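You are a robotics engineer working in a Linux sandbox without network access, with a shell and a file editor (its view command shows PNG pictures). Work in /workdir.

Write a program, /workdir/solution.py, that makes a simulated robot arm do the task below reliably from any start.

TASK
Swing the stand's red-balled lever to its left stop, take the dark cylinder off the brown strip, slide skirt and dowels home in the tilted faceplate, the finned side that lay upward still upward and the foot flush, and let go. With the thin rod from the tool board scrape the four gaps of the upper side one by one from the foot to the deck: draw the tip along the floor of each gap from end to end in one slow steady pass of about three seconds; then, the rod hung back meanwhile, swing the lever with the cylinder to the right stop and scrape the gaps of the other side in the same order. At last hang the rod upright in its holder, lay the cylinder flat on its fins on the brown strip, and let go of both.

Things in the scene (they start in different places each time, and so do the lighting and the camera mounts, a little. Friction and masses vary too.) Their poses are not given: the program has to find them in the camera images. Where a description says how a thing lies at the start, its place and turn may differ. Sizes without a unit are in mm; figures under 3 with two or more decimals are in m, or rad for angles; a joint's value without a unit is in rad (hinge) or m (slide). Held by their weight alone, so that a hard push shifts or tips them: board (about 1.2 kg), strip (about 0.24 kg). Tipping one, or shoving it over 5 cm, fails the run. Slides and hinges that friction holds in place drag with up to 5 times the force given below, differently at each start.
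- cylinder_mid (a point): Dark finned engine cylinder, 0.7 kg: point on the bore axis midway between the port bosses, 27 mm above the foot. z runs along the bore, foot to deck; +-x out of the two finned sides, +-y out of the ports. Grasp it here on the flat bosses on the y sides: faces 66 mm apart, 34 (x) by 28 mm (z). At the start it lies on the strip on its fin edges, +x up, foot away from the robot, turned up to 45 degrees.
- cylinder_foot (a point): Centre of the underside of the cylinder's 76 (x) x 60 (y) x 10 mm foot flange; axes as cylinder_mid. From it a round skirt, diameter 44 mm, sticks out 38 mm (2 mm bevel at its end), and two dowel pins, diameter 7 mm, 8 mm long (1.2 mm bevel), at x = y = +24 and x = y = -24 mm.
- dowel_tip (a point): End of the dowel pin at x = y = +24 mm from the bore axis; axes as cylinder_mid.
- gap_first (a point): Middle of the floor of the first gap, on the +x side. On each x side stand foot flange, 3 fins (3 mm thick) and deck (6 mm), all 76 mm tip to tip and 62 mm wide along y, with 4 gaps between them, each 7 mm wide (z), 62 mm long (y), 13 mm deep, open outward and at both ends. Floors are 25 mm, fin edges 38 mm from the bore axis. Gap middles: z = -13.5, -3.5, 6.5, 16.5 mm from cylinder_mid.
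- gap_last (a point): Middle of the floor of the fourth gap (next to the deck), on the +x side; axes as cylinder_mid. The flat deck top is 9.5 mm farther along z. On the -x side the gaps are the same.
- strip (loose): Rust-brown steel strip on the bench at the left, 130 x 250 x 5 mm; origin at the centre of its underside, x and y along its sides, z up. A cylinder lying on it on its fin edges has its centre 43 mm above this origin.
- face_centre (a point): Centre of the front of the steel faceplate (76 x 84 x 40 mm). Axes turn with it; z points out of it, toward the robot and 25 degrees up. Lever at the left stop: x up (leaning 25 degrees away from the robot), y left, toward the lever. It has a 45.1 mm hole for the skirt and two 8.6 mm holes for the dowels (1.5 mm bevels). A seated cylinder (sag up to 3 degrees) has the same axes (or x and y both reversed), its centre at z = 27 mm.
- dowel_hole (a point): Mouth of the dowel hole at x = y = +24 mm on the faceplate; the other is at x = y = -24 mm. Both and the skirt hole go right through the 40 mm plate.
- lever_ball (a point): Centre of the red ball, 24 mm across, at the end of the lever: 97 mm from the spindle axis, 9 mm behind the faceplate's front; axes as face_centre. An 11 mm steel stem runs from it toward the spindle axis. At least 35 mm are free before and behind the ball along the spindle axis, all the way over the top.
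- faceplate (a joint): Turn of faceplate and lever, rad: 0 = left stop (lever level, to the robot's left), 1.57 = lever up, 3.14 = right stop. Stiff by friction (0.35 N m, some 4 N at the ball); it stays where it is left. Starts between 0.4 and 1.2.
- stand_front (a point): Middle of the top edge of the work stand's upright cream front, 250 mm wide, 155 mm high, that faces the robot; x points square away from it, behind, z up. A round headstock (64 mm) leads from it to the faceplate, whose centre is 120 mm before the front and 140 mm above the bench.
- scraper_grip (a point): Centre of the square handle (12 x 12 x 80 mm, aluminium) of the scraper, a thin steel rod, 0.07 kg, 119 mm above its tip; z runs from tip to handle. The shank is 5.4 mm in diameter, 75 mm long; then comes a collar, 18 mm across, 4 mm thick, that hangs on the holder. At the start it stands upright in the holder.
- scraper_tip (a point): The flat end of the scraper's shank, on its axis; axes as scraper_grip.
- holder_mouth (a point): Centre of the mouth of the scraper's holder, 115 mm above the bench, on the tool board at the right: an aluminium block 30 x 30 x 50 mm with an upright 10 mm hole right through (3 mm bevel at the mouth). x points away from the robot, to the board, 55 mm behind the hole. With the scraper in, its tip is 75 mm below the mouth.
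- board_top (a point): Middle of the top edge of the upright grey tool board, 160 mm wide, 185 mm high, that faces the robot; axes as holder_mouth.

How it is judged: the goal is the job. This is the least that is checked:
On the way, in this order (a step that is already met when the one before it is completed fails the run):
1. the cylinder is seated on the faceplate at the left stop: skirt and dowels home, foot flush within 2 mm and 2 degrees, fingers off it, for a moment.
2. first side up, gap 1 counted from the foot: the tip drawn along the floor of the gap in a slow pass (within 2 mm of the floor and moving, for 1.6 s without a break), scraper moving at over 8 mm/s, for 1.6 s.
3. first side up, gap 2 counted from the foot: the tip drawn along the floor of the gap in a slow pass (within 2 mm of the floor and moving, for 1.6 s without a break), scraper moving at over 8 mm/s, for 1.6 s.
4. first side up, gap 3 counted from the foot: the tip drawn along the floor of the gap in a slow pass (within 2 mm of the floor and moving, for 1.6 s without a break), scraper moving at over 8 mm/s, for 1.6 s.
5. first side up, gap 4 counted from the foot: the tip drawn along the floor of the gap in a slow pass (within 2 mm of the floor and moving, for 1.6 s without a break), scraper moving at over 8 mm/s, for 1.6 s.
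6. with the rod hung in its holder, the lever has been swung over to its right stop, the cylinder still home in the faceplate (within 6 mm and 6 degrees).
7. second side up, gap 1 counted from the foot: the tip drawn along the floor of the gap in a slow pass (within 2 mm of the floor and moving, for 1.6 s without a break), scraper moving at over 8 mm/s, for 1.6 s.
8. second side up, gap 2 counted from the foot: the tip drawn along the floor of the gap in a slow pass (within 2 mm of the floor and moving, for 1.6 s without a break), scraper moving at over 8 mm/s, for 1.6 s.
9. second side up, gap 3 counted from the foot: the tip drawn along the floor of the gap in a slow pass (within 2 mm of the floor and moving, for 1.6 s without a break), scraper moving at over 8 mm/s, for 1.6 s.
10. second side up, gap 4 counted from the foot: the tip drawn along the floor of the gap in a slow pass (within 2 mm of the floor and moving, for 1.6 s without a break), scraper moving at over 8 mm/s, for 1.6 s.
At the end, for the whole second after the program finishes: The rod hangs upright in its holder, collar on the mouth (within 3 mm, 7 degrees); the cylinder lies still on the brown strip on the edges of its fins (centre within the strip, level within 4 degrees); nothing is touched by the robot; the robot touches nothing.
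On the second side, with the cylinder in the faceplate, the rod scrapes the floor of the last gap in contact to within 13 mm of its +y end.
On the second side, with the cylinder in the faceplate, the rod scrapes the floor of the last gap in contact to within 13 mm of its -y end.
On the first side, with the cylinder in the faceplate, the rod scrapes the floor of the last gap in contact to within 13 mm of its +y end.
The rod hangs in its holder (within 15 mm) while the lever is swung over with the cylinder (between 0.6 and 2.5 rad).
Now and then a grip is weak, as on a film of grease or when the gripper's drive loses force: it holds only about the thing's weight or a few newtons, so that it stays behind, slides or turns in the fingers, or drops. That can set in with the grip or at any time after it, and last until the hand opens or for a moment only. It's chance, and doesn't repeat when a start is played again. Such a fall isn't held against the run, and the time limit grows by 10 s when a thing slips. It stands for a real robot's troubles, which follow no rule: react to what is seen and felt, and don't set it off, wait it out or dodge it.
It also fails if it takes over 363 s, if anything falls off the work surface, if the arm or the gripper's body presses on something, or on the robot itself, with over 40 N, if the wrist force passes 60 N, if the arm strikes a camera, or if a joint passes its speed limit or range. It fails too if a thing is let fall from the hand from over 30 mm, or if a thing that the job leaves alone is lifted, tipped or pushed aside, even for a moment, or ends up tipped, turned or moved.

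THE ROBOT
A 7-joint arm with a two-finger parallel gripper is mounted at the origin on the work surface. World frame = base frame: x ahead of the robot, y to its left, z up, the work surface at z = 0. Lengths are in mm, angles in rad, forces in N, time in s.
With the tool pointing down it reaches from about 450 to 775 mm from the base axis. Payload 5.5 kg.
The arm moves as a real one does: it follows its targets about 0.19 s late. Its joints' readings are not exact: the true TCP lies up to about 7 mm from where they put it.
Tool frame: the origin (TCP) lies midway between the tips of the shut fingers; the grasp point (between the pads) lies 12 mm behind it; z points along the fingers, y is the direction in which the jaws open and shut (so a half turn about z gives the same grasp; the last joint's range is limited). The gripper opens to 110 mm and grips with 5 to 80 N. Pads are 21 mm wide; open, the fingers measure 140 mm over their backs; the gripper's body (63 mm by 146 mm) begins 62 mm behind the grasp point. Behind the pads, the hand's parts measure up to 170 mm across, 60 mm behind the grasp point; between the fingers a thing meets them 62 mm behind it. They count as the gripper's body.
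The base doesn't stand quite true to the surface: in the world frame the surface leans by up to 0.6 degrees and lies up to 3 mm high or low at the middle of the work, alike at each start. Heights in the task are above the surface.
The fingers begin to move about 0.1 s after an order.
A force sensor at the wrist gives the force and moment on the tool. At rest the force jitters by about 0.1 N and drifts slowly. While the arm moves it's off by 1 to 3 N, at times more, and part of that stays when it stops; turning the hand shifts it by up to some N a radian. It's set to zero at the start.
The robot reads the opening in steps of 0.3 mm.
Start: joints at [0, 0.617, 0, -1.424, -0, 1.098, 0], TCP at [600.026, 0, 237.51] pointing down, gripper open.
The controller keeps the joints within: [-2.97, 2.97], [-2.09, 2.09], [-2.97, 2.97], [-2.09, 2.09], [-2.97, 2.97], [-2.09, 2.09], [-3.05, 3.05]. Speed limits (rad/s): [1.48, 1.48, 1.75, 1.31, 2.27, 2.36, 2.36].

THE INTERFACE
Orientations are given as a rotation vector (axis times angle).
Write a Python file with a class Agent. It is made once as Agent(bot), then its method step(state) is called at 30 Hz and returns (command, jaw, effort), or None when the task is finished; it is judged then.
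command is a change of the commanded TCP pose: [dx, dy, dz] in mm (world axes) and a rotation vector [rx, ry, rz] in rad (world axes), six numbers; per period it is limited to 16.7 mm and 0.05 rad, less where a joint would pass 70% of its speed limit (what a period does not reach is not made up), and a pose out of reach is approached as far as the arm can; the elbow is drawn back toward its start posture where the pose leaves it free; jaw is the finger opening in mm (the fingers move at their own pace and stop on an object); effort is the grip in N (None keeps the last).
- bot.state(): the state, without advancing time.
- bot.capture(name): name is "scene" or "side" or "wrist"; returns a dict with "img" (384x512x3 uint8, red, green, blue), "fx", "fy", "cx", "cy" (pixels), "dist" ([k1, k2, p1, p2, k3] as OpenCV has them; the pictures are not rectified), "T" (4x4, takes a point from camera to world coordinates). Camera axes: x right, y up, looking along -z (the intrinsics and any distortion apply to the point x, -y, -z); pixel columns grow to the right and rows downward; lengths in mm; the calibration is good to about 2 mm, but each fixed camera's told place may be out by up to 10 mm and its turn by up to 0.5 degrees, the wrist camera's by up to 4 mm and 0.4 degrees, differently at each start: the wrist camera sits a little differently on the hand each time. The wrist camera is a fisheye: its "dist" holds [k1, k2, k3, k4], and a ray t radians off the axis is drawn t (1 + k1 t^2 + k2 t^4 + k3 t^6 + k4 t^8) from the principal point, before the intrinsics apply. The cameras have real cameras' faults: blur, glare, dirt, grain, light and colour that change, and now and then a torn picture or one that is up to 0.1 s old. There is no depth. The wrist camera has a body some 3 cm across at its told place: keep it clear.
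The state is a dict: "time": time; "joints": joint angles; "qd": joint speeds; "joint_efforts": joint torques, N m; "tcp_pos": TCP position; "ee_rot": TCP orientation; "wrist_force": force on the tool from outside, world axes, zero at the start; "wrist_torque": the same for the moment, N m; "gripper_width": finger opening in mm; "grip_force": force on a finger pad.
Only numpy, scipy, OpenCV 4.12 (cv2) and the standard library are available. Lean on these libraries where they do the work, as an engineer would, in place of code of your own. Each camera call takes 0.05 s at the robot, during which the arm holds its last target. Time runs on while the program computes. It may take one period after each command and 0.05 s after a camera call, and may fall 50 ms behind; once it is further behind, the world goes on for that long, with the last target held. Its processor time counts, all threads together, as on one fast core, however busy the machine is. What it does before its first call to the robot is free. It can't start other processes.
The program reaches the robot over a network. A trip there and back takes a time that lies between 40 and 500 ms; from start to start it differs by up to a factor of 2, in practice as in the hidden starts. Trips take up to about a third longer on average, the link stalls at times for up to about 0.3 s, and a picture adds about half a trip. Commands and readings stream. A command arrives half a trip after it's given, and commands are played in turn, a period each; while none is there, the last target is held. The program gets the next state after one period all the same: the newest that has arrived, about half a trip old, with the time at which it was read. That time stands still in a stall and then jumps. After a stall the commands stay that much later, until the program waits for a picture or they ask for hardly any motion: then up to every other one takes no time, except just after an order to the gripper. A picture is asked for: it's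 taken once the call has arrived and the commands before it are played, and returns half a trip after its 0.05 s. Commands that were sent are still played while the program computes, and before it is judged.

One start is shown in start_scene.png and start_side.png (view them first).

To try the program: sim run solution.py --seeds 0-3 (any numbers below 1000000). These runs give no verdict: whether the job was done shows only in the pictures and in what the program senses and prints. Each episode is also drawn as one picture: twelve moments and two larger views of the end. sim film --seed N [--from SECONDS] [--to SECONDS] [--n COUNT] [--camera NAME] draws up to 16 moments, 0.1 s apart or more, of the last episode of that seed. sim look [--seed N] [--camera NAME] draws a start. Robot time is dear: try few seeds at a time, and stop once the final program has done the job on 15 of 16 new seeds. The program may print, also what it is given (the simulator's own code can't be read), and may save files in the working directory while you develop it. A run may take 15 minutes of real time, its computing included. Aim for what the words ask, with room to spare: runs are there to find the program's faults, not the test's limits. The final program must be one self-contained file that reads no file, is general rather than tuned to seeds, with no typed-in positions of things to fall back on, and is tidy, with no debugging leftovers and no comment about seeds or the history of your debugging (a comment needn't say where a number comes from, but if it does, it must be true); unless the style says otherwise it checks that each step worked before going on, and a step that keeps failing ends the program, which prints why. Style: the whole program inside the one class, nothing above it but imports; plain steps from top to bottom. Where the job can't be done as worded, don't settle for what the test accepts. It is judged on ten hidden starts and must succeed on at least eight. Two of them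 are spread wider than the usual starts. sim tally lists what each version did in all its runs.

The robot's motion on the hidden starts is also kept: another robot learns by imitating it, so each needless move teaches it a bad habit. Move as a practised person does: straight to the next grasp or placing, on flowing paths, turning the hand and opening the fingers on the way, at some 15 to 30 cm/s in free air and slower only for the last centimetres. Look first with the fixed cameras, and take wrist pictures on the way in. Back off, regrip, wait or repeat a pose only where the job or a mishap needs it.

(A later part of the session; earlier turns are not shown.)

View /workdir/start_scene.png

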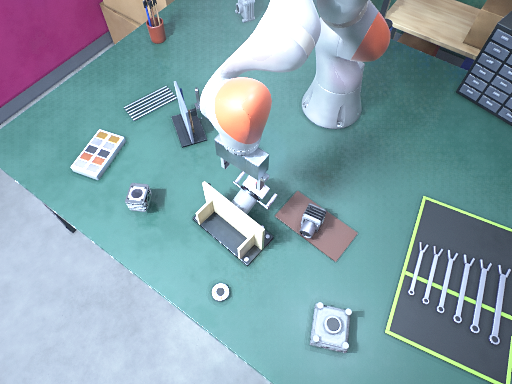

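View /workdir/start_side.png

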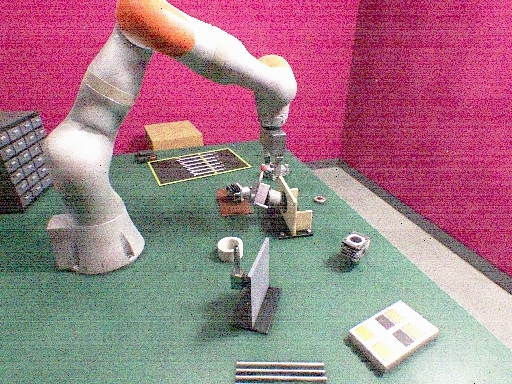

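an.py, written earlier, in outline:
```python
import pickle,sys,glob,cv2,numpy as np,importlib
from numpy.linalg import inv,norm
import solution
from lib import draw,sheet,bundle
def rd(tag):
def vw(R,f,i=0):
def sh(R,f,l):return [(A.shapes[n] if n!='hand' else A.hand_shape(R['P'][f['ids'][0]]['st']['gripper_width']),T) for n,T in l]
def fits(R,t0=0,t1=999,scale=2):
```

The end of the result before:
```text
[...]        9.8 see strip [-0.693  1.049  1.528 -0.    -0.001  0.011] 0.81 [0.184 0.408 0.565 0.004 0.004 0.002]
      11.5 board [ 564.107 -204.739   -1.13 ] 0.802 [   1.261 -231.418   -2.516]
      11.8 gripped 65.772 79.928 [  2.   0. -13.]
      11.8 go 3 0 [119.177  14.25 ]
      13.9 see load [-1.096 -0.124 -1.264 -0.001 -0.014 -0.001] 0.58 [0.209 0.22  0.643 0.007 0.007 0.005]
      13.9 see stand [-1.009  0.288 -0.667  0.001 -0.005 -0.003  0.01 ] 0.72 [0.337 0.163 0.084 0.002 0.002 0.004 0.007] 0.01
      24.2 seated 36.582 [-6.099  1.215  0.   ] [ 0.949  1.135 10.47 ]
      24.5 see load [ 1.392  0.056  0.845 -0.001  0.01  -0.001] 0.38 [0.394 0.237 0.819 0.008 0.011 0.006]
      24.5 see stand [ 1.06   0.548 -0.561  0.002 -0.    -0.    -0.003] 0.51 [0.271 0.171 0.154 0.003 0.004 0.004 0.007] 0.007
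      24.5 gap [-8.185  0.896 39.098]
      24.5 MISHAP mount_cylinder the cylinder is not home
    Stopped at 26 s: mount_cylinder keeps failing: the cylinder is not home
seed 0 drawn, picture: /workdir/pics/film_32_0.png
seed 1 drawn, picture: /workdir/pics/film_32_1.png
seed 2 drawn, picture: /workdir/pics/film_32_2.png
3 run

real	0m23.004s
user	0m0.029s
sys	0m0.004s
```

```bash
cd /workdir; python3 - <<'E'
from an import *
ims=[]
for t,(a,b) in ((1041105,(13,20)),(1045688,(15,22)),(1059157,(13,25))):
    R=rd(t);ims+=fits(R,a,b)[:2]
    trace(R,a+1.2,b+2,5 if t!=1059157 else 8);print()
sheet(ims,2)
E
```

View /workdir/m.png

```text
14.21 [-292.34  123.21 -298.45] err [ 9.52 -0.87 -3.35] F [-2.32  0.22  5.8 ] M [-0.01 -1.    0.02] w65.8 g80
14.38 [-293.69  123.15 -298.03] err [ 6.08 -0.56 -1.95] F [-2.96 -0.33  5.93] M [-0.01 -1.06  0.01] w65.8 g80
14.54 [-294.53  123.15 -298.01] err [ 2.54 -0.15 -0.34] F [-3.21  0.01  6.39] M [-0.02 -1.07  0.  ] w65.8 g80
14.70 [-295.36  123.16 -298.  ] err [ 1.75 -0.06  0.04] F [-3.13  0.07  6.42] M [-0.03 -1.04  0.01] w65.8 g80
14.87 [-296.19  123.17 -297.99] err [ 1.58 -0.05  0.11] F [-2.92  0.09  6.63] M [-0.02 -1.05  0.01] w65.8 g80
15.04 [-297.02  123.17 -297.97] err [ 1.52 -0.03  0.13] F [-2.8   0.05  6.53] M [-0.02 -1.04  0.  ] w65.8 g80
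15.20 [-297.86  123.18 -297.96] err [ 1.55 -0.04  0.13] F [-2.81 -0.11  6.35] M [-0.02 -1.04  0.  ] w65.8 g80
15.37 [-298.69  123.19 -297.95] err [ 1.55 -0.04  0.13] F [-2.92  0.05  6.44] M [-0.01 -1.03  0.01] w65.8 g80
15.54 [-299.52  123.19 -297.94] err [ 1.51 -0.03  0.14] F [-2.82 -0.1   6.38] M [-0.02 -1.04  0.  ] w65.8 g80
15.71 [-300.36  123.19 -297.93] err [ 1.51 -0.03  0.14] F [-3.1   0.2   6.06] M [-0.02 -1.04 -0.01] w65.8 g80
15.88 [-302.52  123.2  -297.9 ] err [ 2.84 -0.03  0.13] F [-2.98  0.1   6.24] M [-0.01 -1.05  0.  ] w65.8 g80
16.03 [-306.69  123.22 -297.86] err [ 6.14 -0.04  0.09] F [-2.73  0.11  6.14] M [-0.02 -1.01 -0.  ] w65.8 g80
16.21 [-310.86  123.23 -297.81] err [ 7.37 -0.05  0.07] F [-3.01 -0.17  6.5 ] M [-0.02 -1.03  0.01] w65.8 g80
16.38 [-315.02  123.23 -297.77] err [ 7.62 -0.03  0.07] F [-2.61 -0.39  6.54] M [-0.01 -1.01  0.01] w65.8 g80
16.53 [-319.19  123.23 -297.73] err [ 7.88 -0.04  0.07] F [-2.76 -0.07  5.93] M [ 0.06 -1.05  0.02] w65.8 g80
16.70 [-322.81  123.24 -297.69] err [ 8.54 -0.07  0.07] F [-2.29 -0.55  5.91] M [ 0.14 -0.99  0.04] w65.8 g80
16.87 [-324.66  123.24 -297.67] err [ 6.77 -0.1   0.07] F [-2.67 -1.43  4.96] M [ 0.27 -0.99  0.06] w65.8 g80
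17.04 [-325.62  123.23 -297.68] err [ 3.91 -0.13  0.09] F [-2.11 -2.53  3.78] M [ 0.4  -0.98  0.07] w65.8 g80
17.20 [-326.45  123.21 -297.7 ] err [ 2.51 -0.12  0.13] F [-2.34 -2.63  3.63] M [ 0.46 -0.96  0.08] w65.8 g80
17.38 [-327.28  123.19 -297.72] err [ 1.97 -0.09  0.15] F [-2.35 -2.09  4.1 ] M [ 0.36 -0.98  0.05] w65.8 g80
17.53 [-328.12  123.17 -297.73] err [ 1.93 -0.09  0.15] F [-2.47 -1.97  4.48] M [ 0.34 -0.98  0.06] w65.8 g80
17.70 [-328.95  123.16 -297.74] err [ 1.91 -0.09  0.13] F [-2.05 -2.04  4.3 ] M [ 0.3  -0.98  0.06] w65.8 g80
17.88 [-329.78  123.15 -297.74] err [ 1.87 -0.1   0.12] F [-2.28 -1.74  4.4 ] M [ 0.27 -0.98  0.05] w65.8 g80
18.04 [-330.62  123.14 -297.75] err [ 1.87 -0.11  0.12] F [-2.15 -1.87  4.04] M [ 0.27 -0.96  0.05] w65.8 g80
18.20 [-331.45  123.13 -297.76] err [ 1.91 -0.11  0.13] F [-2.2  -2.04  4.17] M [ 0.28 -0.97  0.05] w65.8 g80
18.38 [-332.28  123.12 -297.78] err [ 1.87 -0.1   0.13] F [-2.11 -1.81  3.79] M [ 0.29 -0.98  0.06] w65.8 g80
18.54 [-333.12  123.1  -297.79] err [ 1.87 -0.1   0.14] F [-2.08 -1.93  3.81] M [ 0.28 -0.97  0.05] w65.8 g80
18.71 [-333.94  123.09 -297.81] err [ 1.96 -0.1   0.15] F [ 1.39 -1.94  1.88] M [ 0.28 -0.25 -0.04] w65.8 g80
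18.88 [-334.27  123.05 -297.96] err [ 2.03 -0.11  0.3 ] F [11.43 -3.06 -4.07] M [ 0.31  1.77 -0.21] w65.8 g80

16.22 [-319.54 -136.78 -306.85] err [ 8.78 -0.53 -1.54] F [-3.25  0.08  7.87] M [ 0.02 -1.1   0.02] w65.8 g80
16.38 [-320.38 -136.76 -306.83] err [ 4.   -0.18 -0.41] F [-4.59  0.16  7.52] M [ 0.   -1.16  0.02] w65.8 g80
16.55 [-321.21 -136.75 -306.81] err [ 2.18 -0.03  0.05] F [-3.98  0.32  7.77] M [ 0.03 -1.11  0.01] w65.8 g80
16.72 [-322.04 -136.74 -306.79] err [ 1.84 -0.    0.14] F [-3.91  0.42  7.47] M [ 0.02 -1.09  0.01] w65.8 g80
16.88 [-322.88 -136.72 -306.77] err [ 1.76 -0.    0.15] F [-4.    0.08  7.52] M [ 0.02 -1.09  0.02] w65.8 g80
17.05 [-323.68 -136.7  -306.74] err [ 1.79 -0.01  0.17] F [-1.32  0.09  7.29] M [ 0.03 -0.68  0.01] w65.8 g80
17.22 [-324.16 -136.61 -306.63] err [ 1.53 -0.08  0.18] F [-3.24  0.04 11.28] M [ 0.05 -0.74  0.03] w65.8 g80
17.38 [-324.99 -136.59 -306.53] err [ 1.63 -0.07  0.15] F [-3.35 -0.07 11.3 ] M [ 0.1  -0.75  0.04] w65.8 g80
17.55 [-325.81 -136.57 -306.43] err [ 1.83 -0.04  0.12] F [-3.41 -0.27 10.75] M [ 0.12 -0.78  0.05] w65.8 g80
17.72 [-326.64 -136.55 -306.34] err [ 1.86 -0.03  0.12] F [-3.65 -0.06 10.1 ] M [ 0.12 -0.84  0.05] w65.8 g80
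17.88 [-330.13 -136.53 -306.23] err [ 4.51 -0.02  0.08] F [-3.68 -0.13  9.1 ] M [ 0.09 -0.89  0.04] w65.8 g80
18.04 [-334.3  -136.51 -306.12] err [ 7.71 -0.03  0.03] F [-3.35  0.11  9.11] M [ 0.1  -0.91  0.02] w65.8 g80
18.21 [-338.47 -136.49 -306.02] err [ 8.92 -0.03  0.02] F [-3.74 -0.15  8.9 ] M [ 0.1  -0.94  0.04] w65.8 g80
18.38 [-342.63 -136.48 -305.93] err [ 8.94 -0.03  0.05] F [-3.67 -0.28  8.61] M [ 0.12 -0.95  0.03] w65.8 g80
18.55 [-346.8  -136.46 -305.83] err [ 8.97 -0.03  0.05] F [-3.33 -0.33  8.66] M [ 0.14 -0.96  0.06] w65.8 g80
18.72 [-349.69 -136.45 -305.76] err [ 7.71 -0.03  0.08] F [-3.67 -0.88  8.79] M [ 0.14 -0.95  0.05] w65.8 g80
18.88 [-351.1  -136.44 -305.71] err [ 5.06 -0.03  0.13] F [-3.66 -0.76  8.56] M [ 0.17 -0.97  0.07] w65.8 g80
19.05 [-351.95 -136.44 -305.67] err [ 2.91 -0.02  0.18] F [-3.97 -0.51  9.02] M [ 0.16 -0.98  0.06] w65.8 g80
19.22 [-352.78 -136.43 -305.62] err [ 2.05 -0.02  0.18] F [-3.76 -0.83  8.64] M [ 0.18 -0.96  0.06] w65.8 g80
19.38 [-353.61 -136.43 -305.59] err [ 1.86 -0.03  0.19] F [-3.82 -0.94  8.38] M [ 0.21 -0.95  0.06] w65.8 g80
19.55 [-354.45 -136.42 -305.57] err [ 1.81 -0.04  0.19] F [-3.76 -1.04  8.3 ] M [ 0.25 -0.96  0.07] w65.8 g80
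19.72 [-355.28 -136.42 -305.55] err [ 1.8  -0.05  0.19] F [-3.3  -1.19  7.98] M [ 0.3  -0.97  0.07] w65.8 g80
19.88 [-356.11 -136.42 -305.53] err [ 1.8  -0.06  0.2 ] F [-3.64 -1.47  7.8 ] M [ 0.33 -0.98  0.09] w65.8 g80
20.05 [-356.95 -136.42 -305.52] err [ 1.8  -0.07  0.2 ] F [-3.33 -1.48  7.88] M [ 0.37 -0.97  0.07] w65.8 g80
20.22 [-357.78 -136.42 -305.5 ] err [ 1.8  -0.08  0.2 ] F [-3.31 -1.37  7.6 ] M [ 0.4  -0.94  0.08] w65.8 g80
20.38 [-358.61 -136.42 -305.49] err [ 1.8  -0.09  0.2 ] F [-3.59 -1.92  7.42] M [ 0.42 -0.95  0.09] w65.8 g80
20.55 [-359.45 -136.42 -305.47] err [ 1.8 -0.1  0.2] F [-3.36 -2.06  7.55] M [ 0.46 -0.94  0.08] w65.8 g80
20.72 [-360.18 -136.43 -305.48] err [ 1.97 -0.11  0.21] F [ 3.01 -2.53  3.52] M [ 0.52  0.37 -0.08] w65.8 g80
20.88 [-360.36 -136.46 -305.57] err [ 1.89 -0.12  0.31] F [12.34 -3.34 -1.46] M [ 0.65  2.25 -0.27] w65.8 g80
21.31 [-360.36 -136.46 -305.57] err [ 1.62 -0.21  0.26] F [23.11 -3.71 -6.83] M [ 0.72  4.52 -0.49] w65.8 g80
21.48 [-360.38 -136.46 -306.25] err [ 0.09 -0.04  0.69] F [-1.08  0.42  0.03] M [-0.   -0.6   0.01] w83.5 g0
21.63 [-360.72 -136.43 -319.85] err [ 0.37 -0.03 14.28] F [-0.87  0.11 -0.08] M [ 0.01 -0.59  0.03] w89.8 g0
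21.81 [-363.52 -131.82 -353.11] err [-0.24  2.63 47.  ] F [-1.85  1.46 10.14] M [-0.12 -0.83  0.  ] w65.8 g80

14.22 [-291.81  100.25 -307.82] err [ 9.49 -0.46 -2.08] F [-2.99 -0.24  8.09] M [ 0.01 -1.14  0.01] w65.8 g80
14.49 [-293.03  100.34 -307.76] err [ 2.88 -0.18 -0.29] F [-4.54 -0.29  8.01] M [ 0.03 -1.28  0.02] w65.8 g80
14.76 [-294.37  100.37 -307.75] err [ 1.6  -0.07  0.16] F [-3.85 -0.21  8.01] M [ 0.05 -1.24  0.  ] w65.8 g80
15.03 [-295.7   100.41 -307.75] err [ 1.55 -0.07  0.19] F [-3.66 -0.24  8.22] M [ 0.04 -1.23  0.01] w65.8 g80
15.29 [-297.01  100.44 -307.74] err [ 1.54 -0.07  0.19] F [-3.53 -0.25  7.95] M [ 0.02 -1.23  0.01] w65.8 g80
15.56 [-297.17  100.59 -307.56] err [ 1.19 -0.2   0.21] F [10.4  -0.15  5.74] M [ 0.05  1.45 -0.03] w65.8 g80
15.82 [-296.77  100.68 -307.76] err [ 0.73 -0.22  0.66] F [14.1  -0.98  5.02] M [ 0.24  2.22 -0.01] w65.8 g80
16.10 [-296.37  100.7  -307.79] err [ 0.39 -0.2   0.58] F [ 8.06 -1.39  9.59] M [0.32 1.22 0.  ] w65.8 g80
16.37 [-295.97  100.74 -307.64] err [ 0.09 -0.12  0.28] F [ 3.92 -0.47  9.03] M [ 0.09  0.37 -0.06] w65.8 g80
16.63 [-296.04  100.82 -307.41] err [ 0.26 -0.14  0.07] F [ 0.57 -0.31  8.48] M [ 0.12 -0.37 -0.02] w65.8 g80
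16.90 [-296.49  100.92 -307.1 ] err [ 0.71 -0.16 -0.08] F [ 1.37 -0.43  7.15] M [ 0.09 -0.26 -0.05] w65.8 g80
17.17 [-296.3   100.95 -307.01] err [ 0.44 -0.1   0.19] F [ 5.9  -0.41  6.76] M [ 0.07  0.59 -0.11] w65.8 g80
17.43 [-295.9   100.95 -306.97] err [ 0.07 -0.07  0.28] F [ 4.62 -0.64  7.24] M [ 0.13  0.38 -0.09] w65.8 g80
17.70 [-295.94  100.98 -306.77] err [ 0.22 -0.09  0.1 ] F [-0.19 -0.54  8.86] M [ 0.11 -0.44 -0.05] w65.8 g80
17.97 [-296.56  101.09 -306.45] err [ 0.84 -0.16 -0.09] F [ 0.53 -0.44  7.49] M [ 0.07 -0.38 -0.06] w65.8 g80
18.23 [-296.4   101.1  -306.36] err [ 0.55 -0.1   0.19] F [ 6.47 -0.43  6.55] M [ 0.06  0.75 -0.14] w65.8 g80
18.49 [-296.    101.1  -306.33] err [ 0.17 -0.05  0.33] F [ 6.01 -0.46  6.83] M [ 0.07  0.64 -0.14] w65.8 g80
18.76 [-295.81  101.12 -306.18] err [ 0.07 -0.07  0.17] F [ 1.44 -0.1   8.69] M [ 0.06 -0.19 -0.07] w65.8 g80
18.97 [-296.37  101.24 -305.85] err [ 0.7  -0.17 -0.13] F [-0.85  0.01  8.3 ] M [ 0.07 -0.61 -0.05] w65.8 g80
19.29 [-296.79  101.34 -305.58] err [ 1.07 -0.21 -0.17] F [ 1.96 -0.29  7.13] M [ 0.04 -0.17 -0.1 ] w65.8 g80
19.56 [-296.51  101.35 -305.49] err [ 0.65 -0.14  0.08] F [ 8.03 -0.32  6.54] M [ 0.07  1.05 -0.17] w65.8 g80
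19.82 [-296.11  101.28 -305.44] err [0.28 0.01 0.32] F [ 7.56 -0.45  6.54] M [ 0.09  0.92 -0.16] w65.8 g80
20.09 [-295.76  101.27 -305.27] err [ 0.02 -0.    0.17] F [2.74 0.4  8.26] M [-0.04  0.05 -0.13] w65.8 g80
20.36 [-296.15  101.38 -304.94] err [ 0.49 -0.12 -0.09] F [-0.47  0.19  8.11] M [-0.02 -0.61 -0.07] w65.8 g80
20.62 [-296.48  101.46 -304.66] err [ 0.75 -0.14 -0.07] F [ 3.12 -0.32  7.27] M [ 0.06  0.05 -0.11] w65.8 g80
20.90 [-296.1   101.43 -304.54] err [ 0.31 -0.03  0.19] F [ 6.84 -0.79  6.43] M [ 0.09  0.74 -0.16] w65.8 g80
21.16 [-295.71  101.38 -304.4 ] err [-0.02  0.02  0.15] F [3.39 0.05 7.13] M [ 0.01  0.12 -0.14] w65.8 g80
21.43 [-295.97  101.47 -304.11] err [ 0.33 -0.08 -0.08] F [-0.64  0.35  7.69] M [-0.05 -0.66 -0.07] w65.8 g80
21.69 [-296.55  101.59 -303.77] err [ 0.87 -0.18 -0.15] F [ 1.33 -0.38  7.19] M [ 0.07 -0.3  -0.07] w65.8 g80
21.97 [-296.28  101.54 -303.64] err [ 0.49 -0.04  0.16] F [ 7.65 -0.99  6.23] M [ 0.13  0.86 -0.16] w65.8 g80
22.23 [-295.89  101.42 -303.55] err [0.13 0.09 0.23] F [ 5.51 -0.37  6.47] M [ 0.01  0.51 -0.16] w65.8 g80
22.50 [-295.73  101.43 -303.36] err [0.06 0.03 0.08] F [0.83 0.35 7.97] M [-0.13 -0.35 -0.13] w65.8 g80
22.76 [-296.39  101.54 -303.06] err [ 0.76 -0.13 -0.1 ] F [-0.69 -0.4   7.36] M [-0.   -0.68 -0.05] w65.8 g80
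23.02 [-296.46  101.55 -302.82] err [ 0.71 -0.08  0.01] F [ 5.63 -0.68  6.44] M [ 0.09  0.5  -0.14] w65.8 g80
23.29 [-296.06  101.42 -302.73] err [0.28 0.07 0.23] F [ 7.56 -0.68  5.86] M [ 0.07  0.83 -0.17] w65.8 g80
23.56 [-295.68  101.37 -302.55] err [-0.03  0.09  0.12] F [3.16 0.5  6.97] M [-0.17  0.07 -0.19] w65.8 g80
23.82 [-295.99  101.45 -302.23] err [ 0.38 -0.07 -0.12] F [-0.86  0.04  7.8 ] M [-0.05 -0.7  -0.07] w65.8 g80
24.09 [-296.54  101.53 -301.88] err [ 0.88 -0.13 -0.17] F [ 1.91 -0.24  6.93] M [ 0.04 -0.23 -0.1 ] w65.8 g80
```

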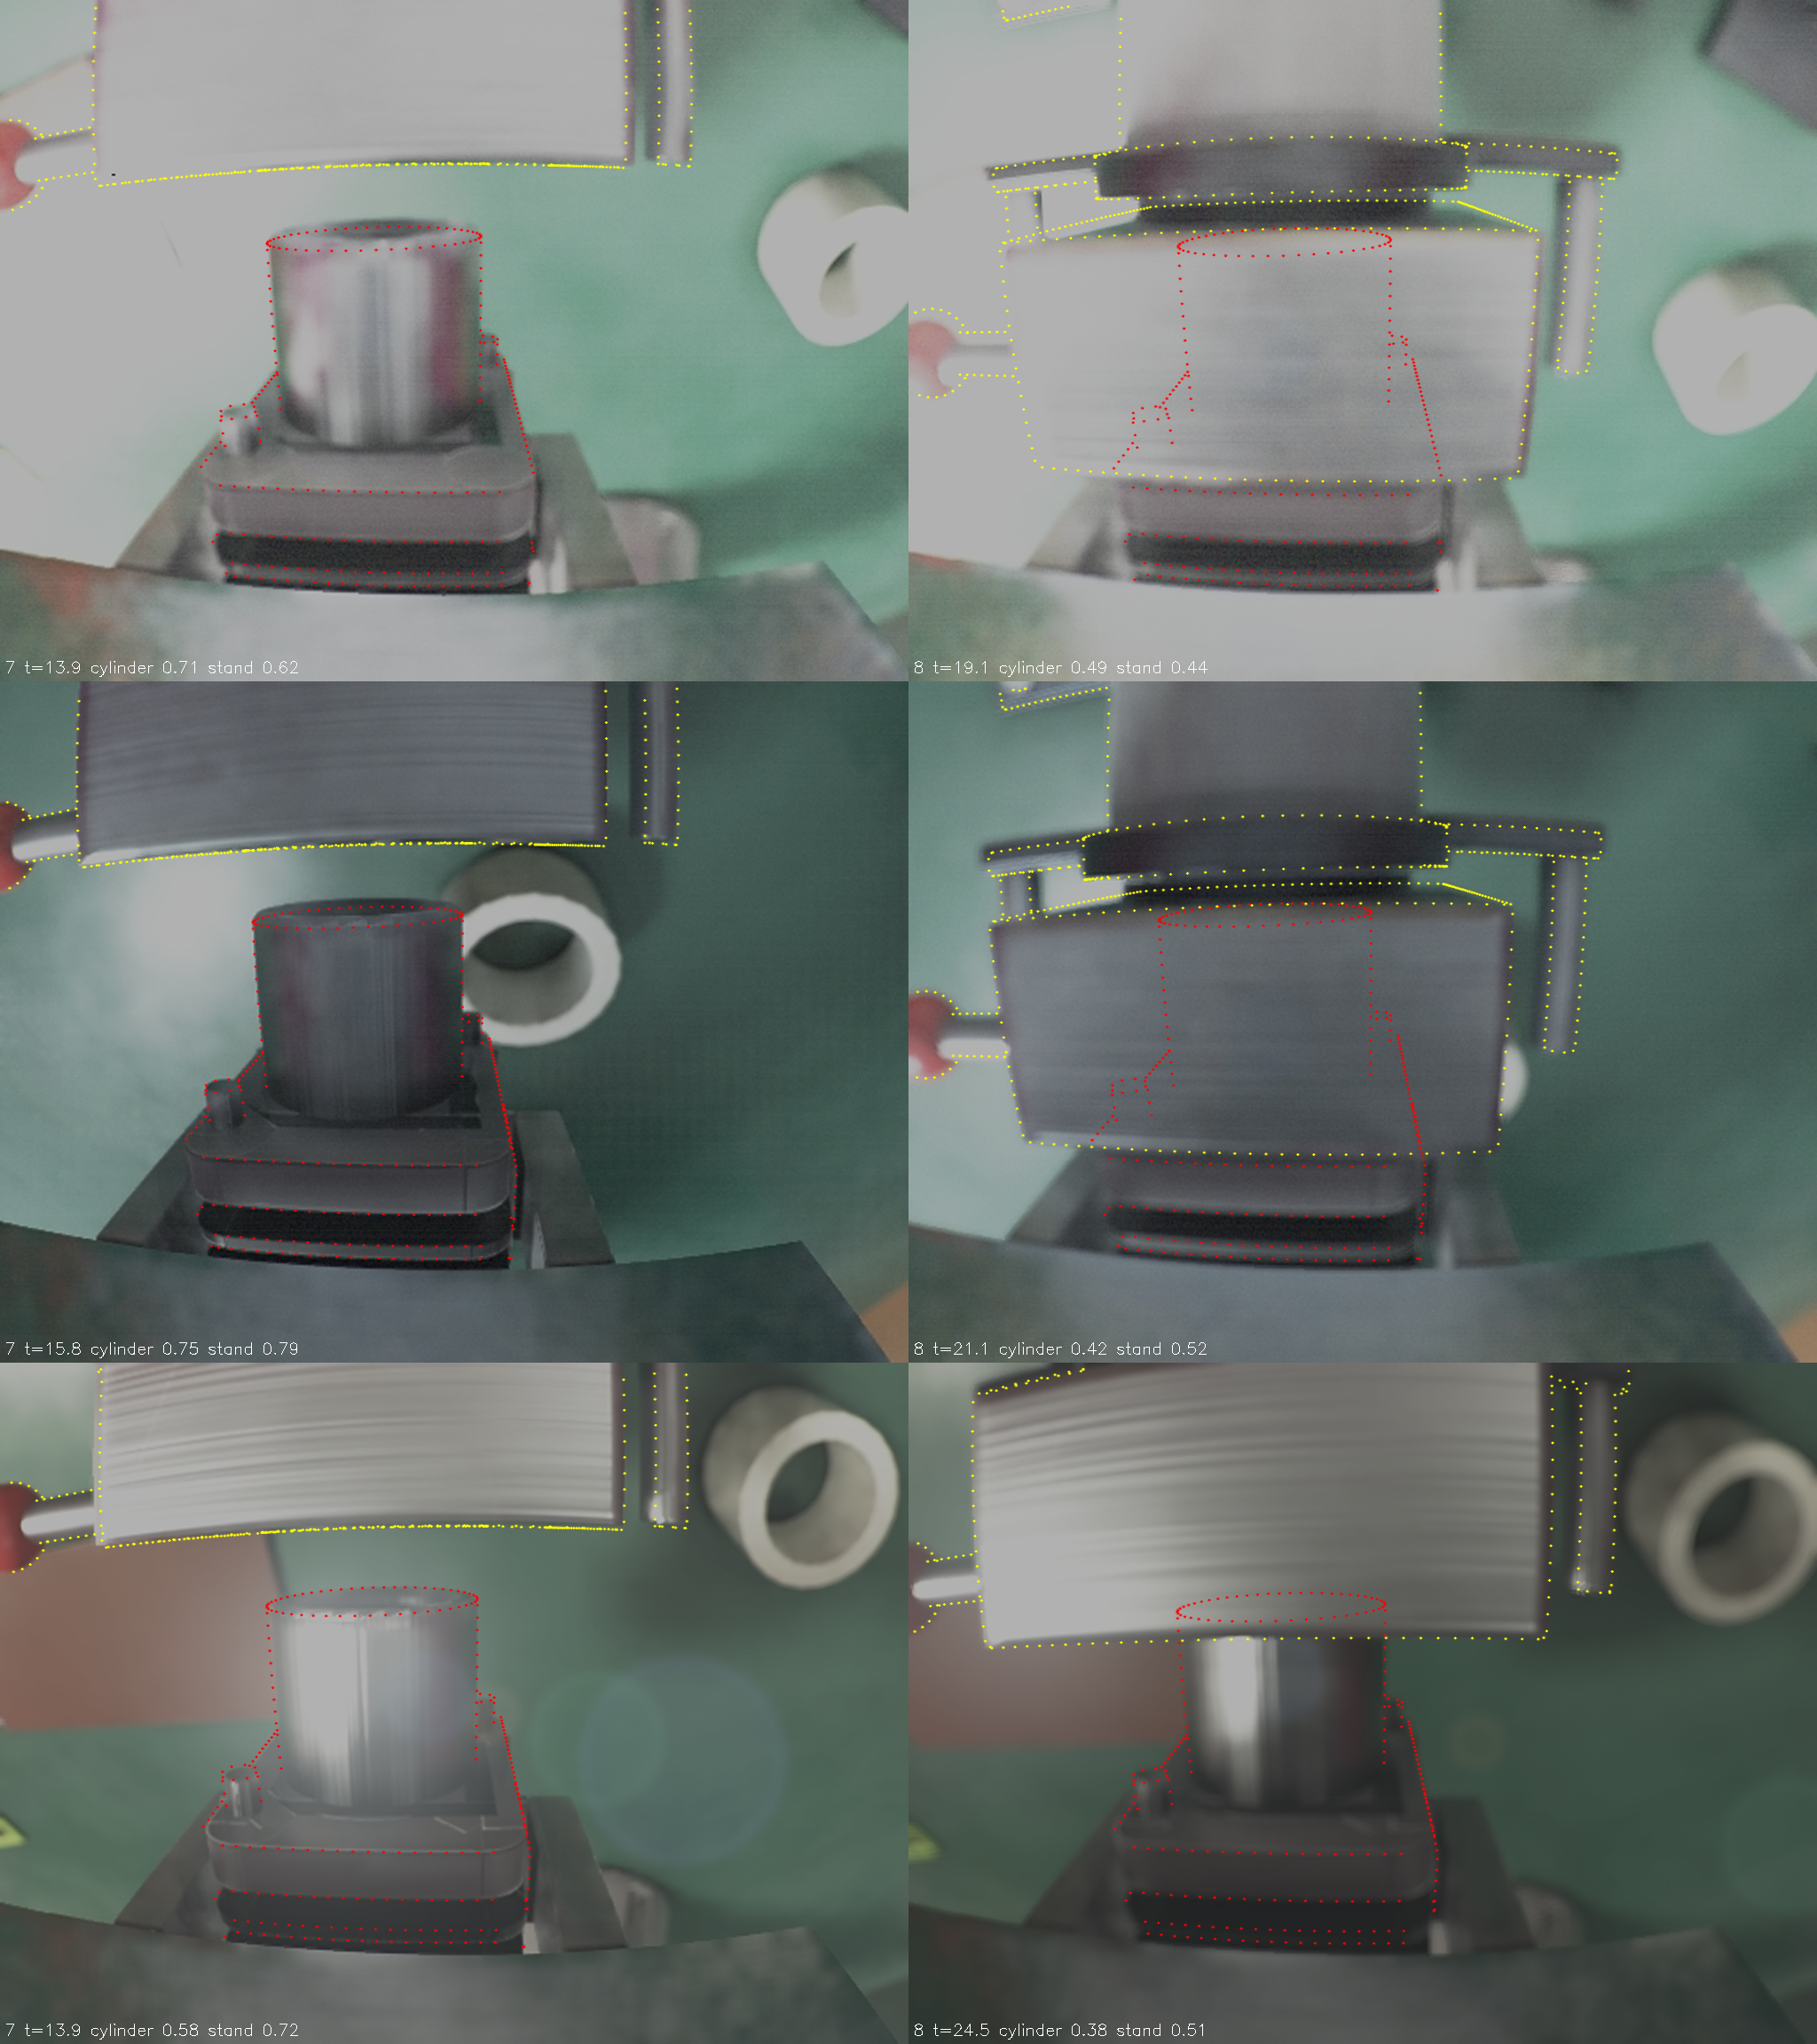

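```bash
cd /workdir; python3 - <<'E'
from an import *
for t,a,b in((1059157,15.0,24),(1045688,16.6,17.6)):
    R=rd(t);L=[x for x in R['L'] if a<=x[0]['time']<=b];M=L[0][1][:3,:3]
    F=np.array([x[0]['wrist_force']@M for x in L]);T=np.array([x[0]['wrist_torque']@M for x in L])*1000;P=np.array([x[0]['tcp_pos']@M for x in L])
    F-=F[:8].mean(0);T-=T[:8].mean(0)
    for i in list(range(8,min(50,len(L))))+list(range(50,len(L),6)):
        print(round(L[i][0]['time'],2),P[i]-P[0],F[i],T[i].round(), 'free x',round(P[i,0]-P[0,0]+F[i,0]/14,2),'rz',round((T[i,1]-65*F[i,2])/F[i,0]) if F[i,0]>2 else '')
E
```

```text
15.27 [-1.31  0.03  0.01] [ 0.03 -0.14  0.07] [-3.  3.  6.] free x -1.31 rz 
15.29 [-1.44  0.03  0.01] [ 0.1  -0.21 -0.16] [-16.   5.   2.] free x -1.43 rz 
15.33 [-1.64  0.04  0.01] [ 0.65  0.08 -0.28] [ -1. 110.  -3.] free x -1.59 rz 
15.36 [-1.71  0.04  0.02] [ 2.44  0.09 -0.61] [  4. 468. -36.] free x -1.54 rz 208
15.4 [-1.78  0.04  0.05] [ 4.75 -0.02 -0.94] [ -1. 923. -26.] free x -1.44 rz 207
15.43 [-1.82  0.04  0.08] [ 6.58 -0.05 -1.18] [  -7. 1309.  -36.] free x -1.35 rz 211
15.46 [-1.84  0.04  0.1 ] [ 8.04  0.05 -1.33] [  -6. 1574.  -46.] free x -1.27 rz 207
15.49 [-1.88  0.04  0.14] [10.16 -0.01 -1.95] [  -9. 1959.  -33.] free x -1.16 rz 205
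15.53 [-1.93  0.05  0.18] [12.58 -0.1  -2.2 ] [   2. 2436.  -36.] free x -1.03 rz 205
15.56 [-1.95  0.05  0.21] [14.03 -0.11 -2.37] [  10. 2690.  -41.] free x -0.95 rz 203
15.59 [-1.98  0.06  0.26] [15.6  -0.14 -2.89] [  20. 3023.  -35.] free x -0.86 rz 206
15.63 [-2.01  0.07  0.32] [17.19 -0.07 -3.02] [  41. 3304.  -45.] free x -0.78 rz 204
15.66 [-2.01  0.08  0.36] [17.62 -0.29 -3.08] [  54. 3436.  -38.] free x -0.75 rz 206
15.7 [-2.02  0.09  0.41] [18.2  -0.44 -3.36] [  91. 3546.  -41.] free x -0.72 rz 207
15.73 [-2.02  0.1   0.43] [18.37 -0.6  -3.43] [ 117. 3568.  -17.] free x -0.71 rz 206
15.77 [-2.02  0.11  0.46] [18.31 -0.52 -3.23] [ 132. 3553.  -21.] free x -0.71 rz 206
15.8 [-2.02  0.11  0.47] [18.02 -0.8  -3.18] [ 178. 3509.  -13.] free x -0.73 rz 206
15.82 [-2.01  0.12  0.47] [17.74 -0.94 -3.08] [ 202. 3461.  -14.] free x -0.74 rz 206
15.86 [-2.    0.12  0.46] [17.36 -1.12 -2.62] [ 218. 3371.   -4.] free x -0.76 rz 204
15.9 [-1.99  0.13  0.46] [16.35 -1.15 -2.1 ] [ 261. 3237.   14.] free x -0.83 rz 206
15.93 [-1.99  0.13  0.45] [15.91 -1.53 -1.88] [ 288. 3135.   11.] free x -0.85 rz 205
15.96 [-1.98  0.14  0.43] [15.08 -1.38 -1.27] [ 299. 3025.   13.] free x -0.9 rz 206
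16.0 [-1.97  0.14  0.41] [14.11 -1.68 -0.12] [ 332. 2861.   14.] free x -0.96 rz 203
16.02 [-1.96  0.15  0.4 ] [13.47 -1.84  0.16] [ 347. 2745.   20.] free x -1.0 rz 203
16.07 [-1.95  0.15  0.38] [12.38 -1.74  1.01] [ 362. 2571.   35.] free x -1.07 rz 202
16.1 [-1.94  0.16  0.36] [11.7  -1.35  1.48] [ 283. 2457.   -3.] free x -1.11 rz 202
16.12 [-1.94  0.18  0.34] [11.1  -1.16  1.64] [ 240. 2382.   -3.] free x -1.14 rz 205
16.17 [-1.92  0.21  0.31] [10.56 -0.98  1.53] [ 170. 2236.  -26.] free x -1.17 rz 202
16.19 [-1.91  0.22  0.29] [10.09 -0.73  1.39] [ 158. 2159.  -46.] free x -1.19 rz 205
16.23 [-1.9   0.24  0.27] [ 9.79 -0.72  1.27] [ 122. 2057.  -47.] free x -1.2 rz 202
16.27 [-1.88  0.25  0.25] [ 8.88 -0.56  1.28] [  88. 1929.  -47.] free x -1.25 rz 208
16.3 [-1.87  0.26  0.23] [ 8.5  -0.41  1.05] [  96. 1827.  -52.] free x -1.27 rz 207
16.33 [-1.86  0.28  0.22] [ 8.05 -0.27  1.05] [  61. 1716.  -65.] free x -1.28 rz 205
16.37 [-1.85  0.28  0.21] [ 7.56 -0.43  0.93] [  56. 1607.  -66.] free x -1.31 rz 205
16.4 [-1.84  0.29  0.2 ] [ 6.87 -0.28  1.06] [  60. 1509.  -59.] free x -1.35 rz 210
16.43 [-1.83  0.3   0.19] [ 6.46 -0.43  0.95] [  57. 1418.  -52.] free x -1.36 rz 210
16.47 [-1.81  0.3   0.2 ] [ 6.1  -0.48  0.93] [  53. 1321.  -60.] free x -1.37 rz 207
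16.49 [-1.8   0.31  0.2 ] [ 5.69 -0.35  0.88] [  58. 1233.  -49.] free x -1.39 rz 207
16.52 [-1.78  0.31  0.2 ] [ 5.26 -0.35  0.61] [  59. 1154.  -56.] free x -1.41 rz 212
16.57 [-1.77  0.32  0.21] [ 4.62 -0.42  0.45] [  62. 1032.  -47.] free x -1.44 rz 217
16.59 [-1.75  0.33  0.21] [ 4.33 -0.38  0.39] [ 58. 963. -48.] free x -1.44 rz 217
16.63 [-1.74  0.34  0.22] [ 4.21 -0.27  0.37] [ 82. 872. -28.] free x -1.44 rz 201
16.67 [-1.73  0.34  0.23] [ 3.6  -0.49  0.57] [ 99. 795. -31.] free x -1.47 rz 210
16.86 [-1.73  0.39  0.34] [ 4.45 -0.49 -0.57] [ 41. 878. -44.] free x -1.41 rz 205
17.06 [-1.8   0.47  0.6 ] [ 7.57 -0.29 -1.23] [  30. 1530.  -91.] free x -1.26 rz 213
17.27 [-1.83  0.53  0.84] [ 9.69 -0.44 -1.34] [  39. 1908. -124.] free x -1.14 rz 206
17.47 [-1.78  0.55  0.88] [ 7.61 -0.73 -0.63] [  85. 1486.  -87.] free x -1.24 rz 201
17.67 [-1.7   0.56  0.89] [ 4.01 -0.59  0.57] [ 65. 877. -50.] free x -1.42 rz 210
17.86 [-1.66  0.57  0.94] [ 2.94 -0.5   0.15] [ 73. 630. -31.] free x -1.45 rz 211
18.07 [-1.74  0.63  1.15] [ 6.53 -0.36 -1.07] [  17. 1286.  -91.] free x -1.27 rz 208
18.26 [-1.82  0.68  1.43] [10.55 -0.23 -1.85] [  36. 2077. -145.] free x -1.07 rz 208
18.47 [-1.8   0.71  1.55] [10.1  -0.27 -1.65] [  46. 1940. -130.] free x -1.08 rz 203
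18.66 [-1.74  0.72  1.56] [ 6.61 -0.13 -0.03] [  35. 1349. -108.] free x -1.27 rz 204
18.87 [-1.66  0.73  1.56] [3.34 0.04 0.37] [ 15. 729. -65.] free x -1.42 rz 211
18.97 [-1.64  0.73  1.59] [2.78 0.05 0.19] [ 30. 624. -51.] free x -1.44 rz 220
19.26 [-1.68  0.79  1.8 ] [ 5.29 -0.3  -0.9 ] [  21. 1029.  -80.] free x -1.31 rz 206
19.47 [-1.77  0.84  2.01] [ 9.14 -0.25 -1.61] [  37. 1782. -148.] free x -1.12 rz 206
19.66 [-1.83  0.92  2.34] [12.72 -0.35 -1.87] [  44. 2463. -196.] free x -0.92 rz 203
19.87 [-1.78  0.95  2.45] [10.54 -0.16 -1.26] [  53. 2024. -161.] free x -1.03 rz 200
20.07 [-1.71  0.93  2.46] [ 6.7   0.44 -0.12] [ -80. 1356. -143.] free x -1.24 rz 203
20.27 [-1.64  0.92  2.5 ] [3.57 0.43 0.55] [-73. 761. -90.] free x -1.38 rz 203
20.47 [-1.63  0.93  2.62] [ 3.78  0.03 -0.55] [-11. 734. -75.] free x -1.36 rz 203
20.67 [-1.71  1.    2.91] [ 7.52 -0.34 -1.18] [  30. 1473. -116.] free x -1.18 rz 206
20.86 [-1.76  1.05  3.18] [10.4  -0.62 -1.47] [  42. 1990. -160.] free x -1.02 rz 200
21.07 [-1.73  1.07  3.3 ] [ 8.62 -0.28 -1.45] [  24. 1638. -139.] free x -1.11 rz 201
21.26 [-1.66  1.06  3.33] [ 5.4   0.34 -0.69] [ -83. 1038. -121.] free x -1.27 rz 200
21.46 [-1.59  1.05  3.4 ] [ 2.72  0.2  -0.52] [-62. 546. -69.] free x -1.4 rz 213
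21.67 [-1.63  1.06  3.61] [ 4.71 -0.28 -0.97] [ 21. 832. -63.] free x -1.29 rz 190
21.87 [-1.73  1.13  3.93] [ 9.34 -0.77 -1.63] [  50. 1805. -153.] free x -1.07 rz 205
22.06 [-1.77  1.17  4.18] [10.99 -0.87 -1.82] [  94. 2136. -170.] free x -0.98 rz 205
22.26 [-1.71  1.17  4.25] [ 8.77 -0.23 -1.54] [ -45. 1661. -169.] free x -1.09 rz 201
22.46 [-1.65  1.14  4.28] [ 5.24  0.58 -0.6 ] [-181. 1012. -149.] free x -1.27 rz 200
22.66 [-1.59  1.08  4.33] [ 2.37  0.1  -0.19] [-79. 531. -62.] free x -1.42 rz 229
22.86 [-1.63  1.08  4.51] [ 4.6  -0.37 -0.97] [ 18. 886. -85.] free x -1.3 rz 206
23.06 [-1.74  1.13  4.81] [10.04 -0.85 -1.72] [  49. 1894. -147.] free x -1.02 rz 200
23.27 [-1.76  1.16  5.05] [11.27 -0.66 -2.06] [  55. 2121. -183.] free x -0.95 rz 200
23.47 [-1.71  1.14  5.11] [ 8.6   0.22 -1.49] [-117. 1600. -190.] free x -1.09 rz 197
23.67 [-1.64  1.1   5.16] [ 4.98  0.56 -0.45] [-176.  941. -148.] free x -1.28 rz 195
23.86 [-1.58  1.04  5.24] [ 2.72  0.06 -0.54] [-76. 502. -78.] free x -1.38 rz 197
16.88 [-1.53  0.04  0.08] [-0.07 -0.2   0.06] [-2.  2.  3.] free x -1.54 rz 
16.92 [-1.7   0.04  0.09] [-0.13 -0.16 -0.14] [ 3.  8. -9.] free x -1.71 rz 
16.95 [-1.87  0.04  0.09] [ 0.22 -0.21 -0.11] [15.  5.  0.] free x -1.86 rz 
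16.98 [-2.04  0.05  0.1 ] [ 0.19 -0.19 -0.11] [  5.   1. -12.] free x -2.03 rz 
17.02 [-2.2   0.05  0.1 ] [ 0.81 -0.08 -0.01] [ 12. 161. -12.] free x -2.14 rz 
17.05 [-2.31  0.06  0.12] [ 2.6  -0.19 -0.17] [ 11. 419.  -4.] free x -2.12 rz 165
17.08 [-2.39  0.06  0.15] [ 4.17 -0.27 -0.28] [  3. 668.  -8.] free x -2.09 rz 164
17.12 [-2.46  0.06  0.17] [ 5.45 -0.16 -0.52] [ -5. 892. -11.] free x -2.07 rz 170
17.15 [-2.59  0.05  0.2 ] [ 3.74 -0.16  1.27] [ 23. 757.  19.] free x -2.32 rz 180
17.18 [-2.84  0.06  0.22] [ 0.33 -0.05  3.41] [ 40. 275.   3.] free x -2.82 rz 
17.22 [-3.05  0.06  0.25] [ 0.69 -0.25  3.83] [ 33. 355.  13.] free x -3.0 rz 
17.25 [-3.2   0.08  0.27] [ 0.66 -0.26  3.73] [ 56. 363.  25.] free x -3.16 rz 
17.28 [-3.36  0.08  0.29] [ 0.55 -0.4   3.52] [ 49. 362.   1.] free x -3.32 rz 
17.32 [-3.52  0.09  0.3 ] [ 0.64 -0.45  3.69] [ 63. 358.  25.] free x -3.47 rz 
17.34 [-3.62  0.09  0.31] [ 0.65 -0.59  4.03] [ 72. 362.   8.] free x -3.58 rz 
17.38 [-3.78  0.1   0.32] [ 0.58 -0.36  3.84] [ 83. 346.  22.] free x -3.74 rz 
17.42 [-3.89  0.11  0.33] [ 0.75 -0.49  3.64] [ 94. 357.  26.] free x -3.83 rz 
17.45 [-4.    0.12  0.35] [ 0.81 -0.43  3.24] [ 96. 339.  36.] free x -3.94 rz 
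17.48 [-4.12  0.13  0.37] [ 0.58 -0.53  3.36] [ 92. 339.  39.] free x -4.08 rz 
17.52 [-4.26  0.14  0.38] [ 0.47 -0.63  3.25] [ 99. 322.  30.] free x -4.22 rz 
17.55 [-4.4   0.15  0.4 ] [ 0.52 -0.55  3.29] [ 99. 314.  35.] free x -4.36 rz 
17.58 [-4.55  0.16  0.41] [ 0.45 -0.56  3.07] [106. 298.  24.] free x -4.52 rz
```

```bash
cd /workdir; ls d/*1059157*; python3 - <<'E'
from an import *
ref=None
for f,t in ((sorted(glob.glob('d/old_1059157*'))[0],17.55),(sorted(glob.glob('d/old_1059157*'))[0],18.1),(1059157,15.33),(1059157,23.8)):
    R=rd(f);s=min(R['L'],key=lambda x:abs(x[0]['time']-t))[0];H=A.pose(s['tcp_pos'],s['ee_rot'])
    st=[x for x in R['F'] if x['things'][0][0]=='stand' and x['t']<t][-1];cy=[x for x in R['F'] if x['things'][0][0]=='cylinder' and x['t']<t][-1]
    held=inv(cy['hand'])@cy['things'][0][1];F=st['things'][1][1]
    if ref is None:ref=held,F
    print((inv(ref[1])@H@ref[0]@[0,0,-65,1]),(inv(F)@H@held@[0,0,-65,1]),held[:3,3],A.turn(inv(ref[0])@held)*57,(inv(ref[1])@F)[:3,3],A.turn(inv(ref[1])@F)*57)
R=rd(1059157);im=R['P'][7]['img'][...,::-1];im2=rd(1045688)['P'][7]['img'][...,::-1]
sheet([cv2.resize(cv2.convertScaleAbs(i[70:350,90:330],alpha=1.6),None,fx=4,fy=4,interpolation=cv2.INTER_CUBIC) for i in (im,im2)],2)
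E
```

View /workdir/m.png

```text
d/old_1059157_1799226962.pkl
d/run_1059157.pkl
[-0.2  -0.03  0.71  1.  ] [-0.2  -0.03  0.71  1.  ] [  2.55  -0.07 -13.87] [ 0. -0. -0.] [0. 0. 0.] [-0.  0. -0.]
[-0.52  0.   -1.5   1.  ] [-0.52  0.   -1.5   1.  ] [  2.55  -0.07 -13.87] [ 0. -0. -0.] [0. 0. 0.] [-0.  0. -0.]
[-3.65 -0.09  0.95  1.  ] [-0.31  0.09 -0.79  1.  ] [  0.92  -0.13 -14.24] [-0.04 -1.41  0.02] [-1.4  -0.3   0.08] [-0.11  0.08 -0.57]
[-8.87  0.98  1.07  1.  ] [-5.55  1.11 -0.68  1.  ] [  0.92  -0.13 -14.24] [-0.04 -1.41  0.02] [-1.4  -0.3   0.08] [-0.11  0.08 -0.57]
```

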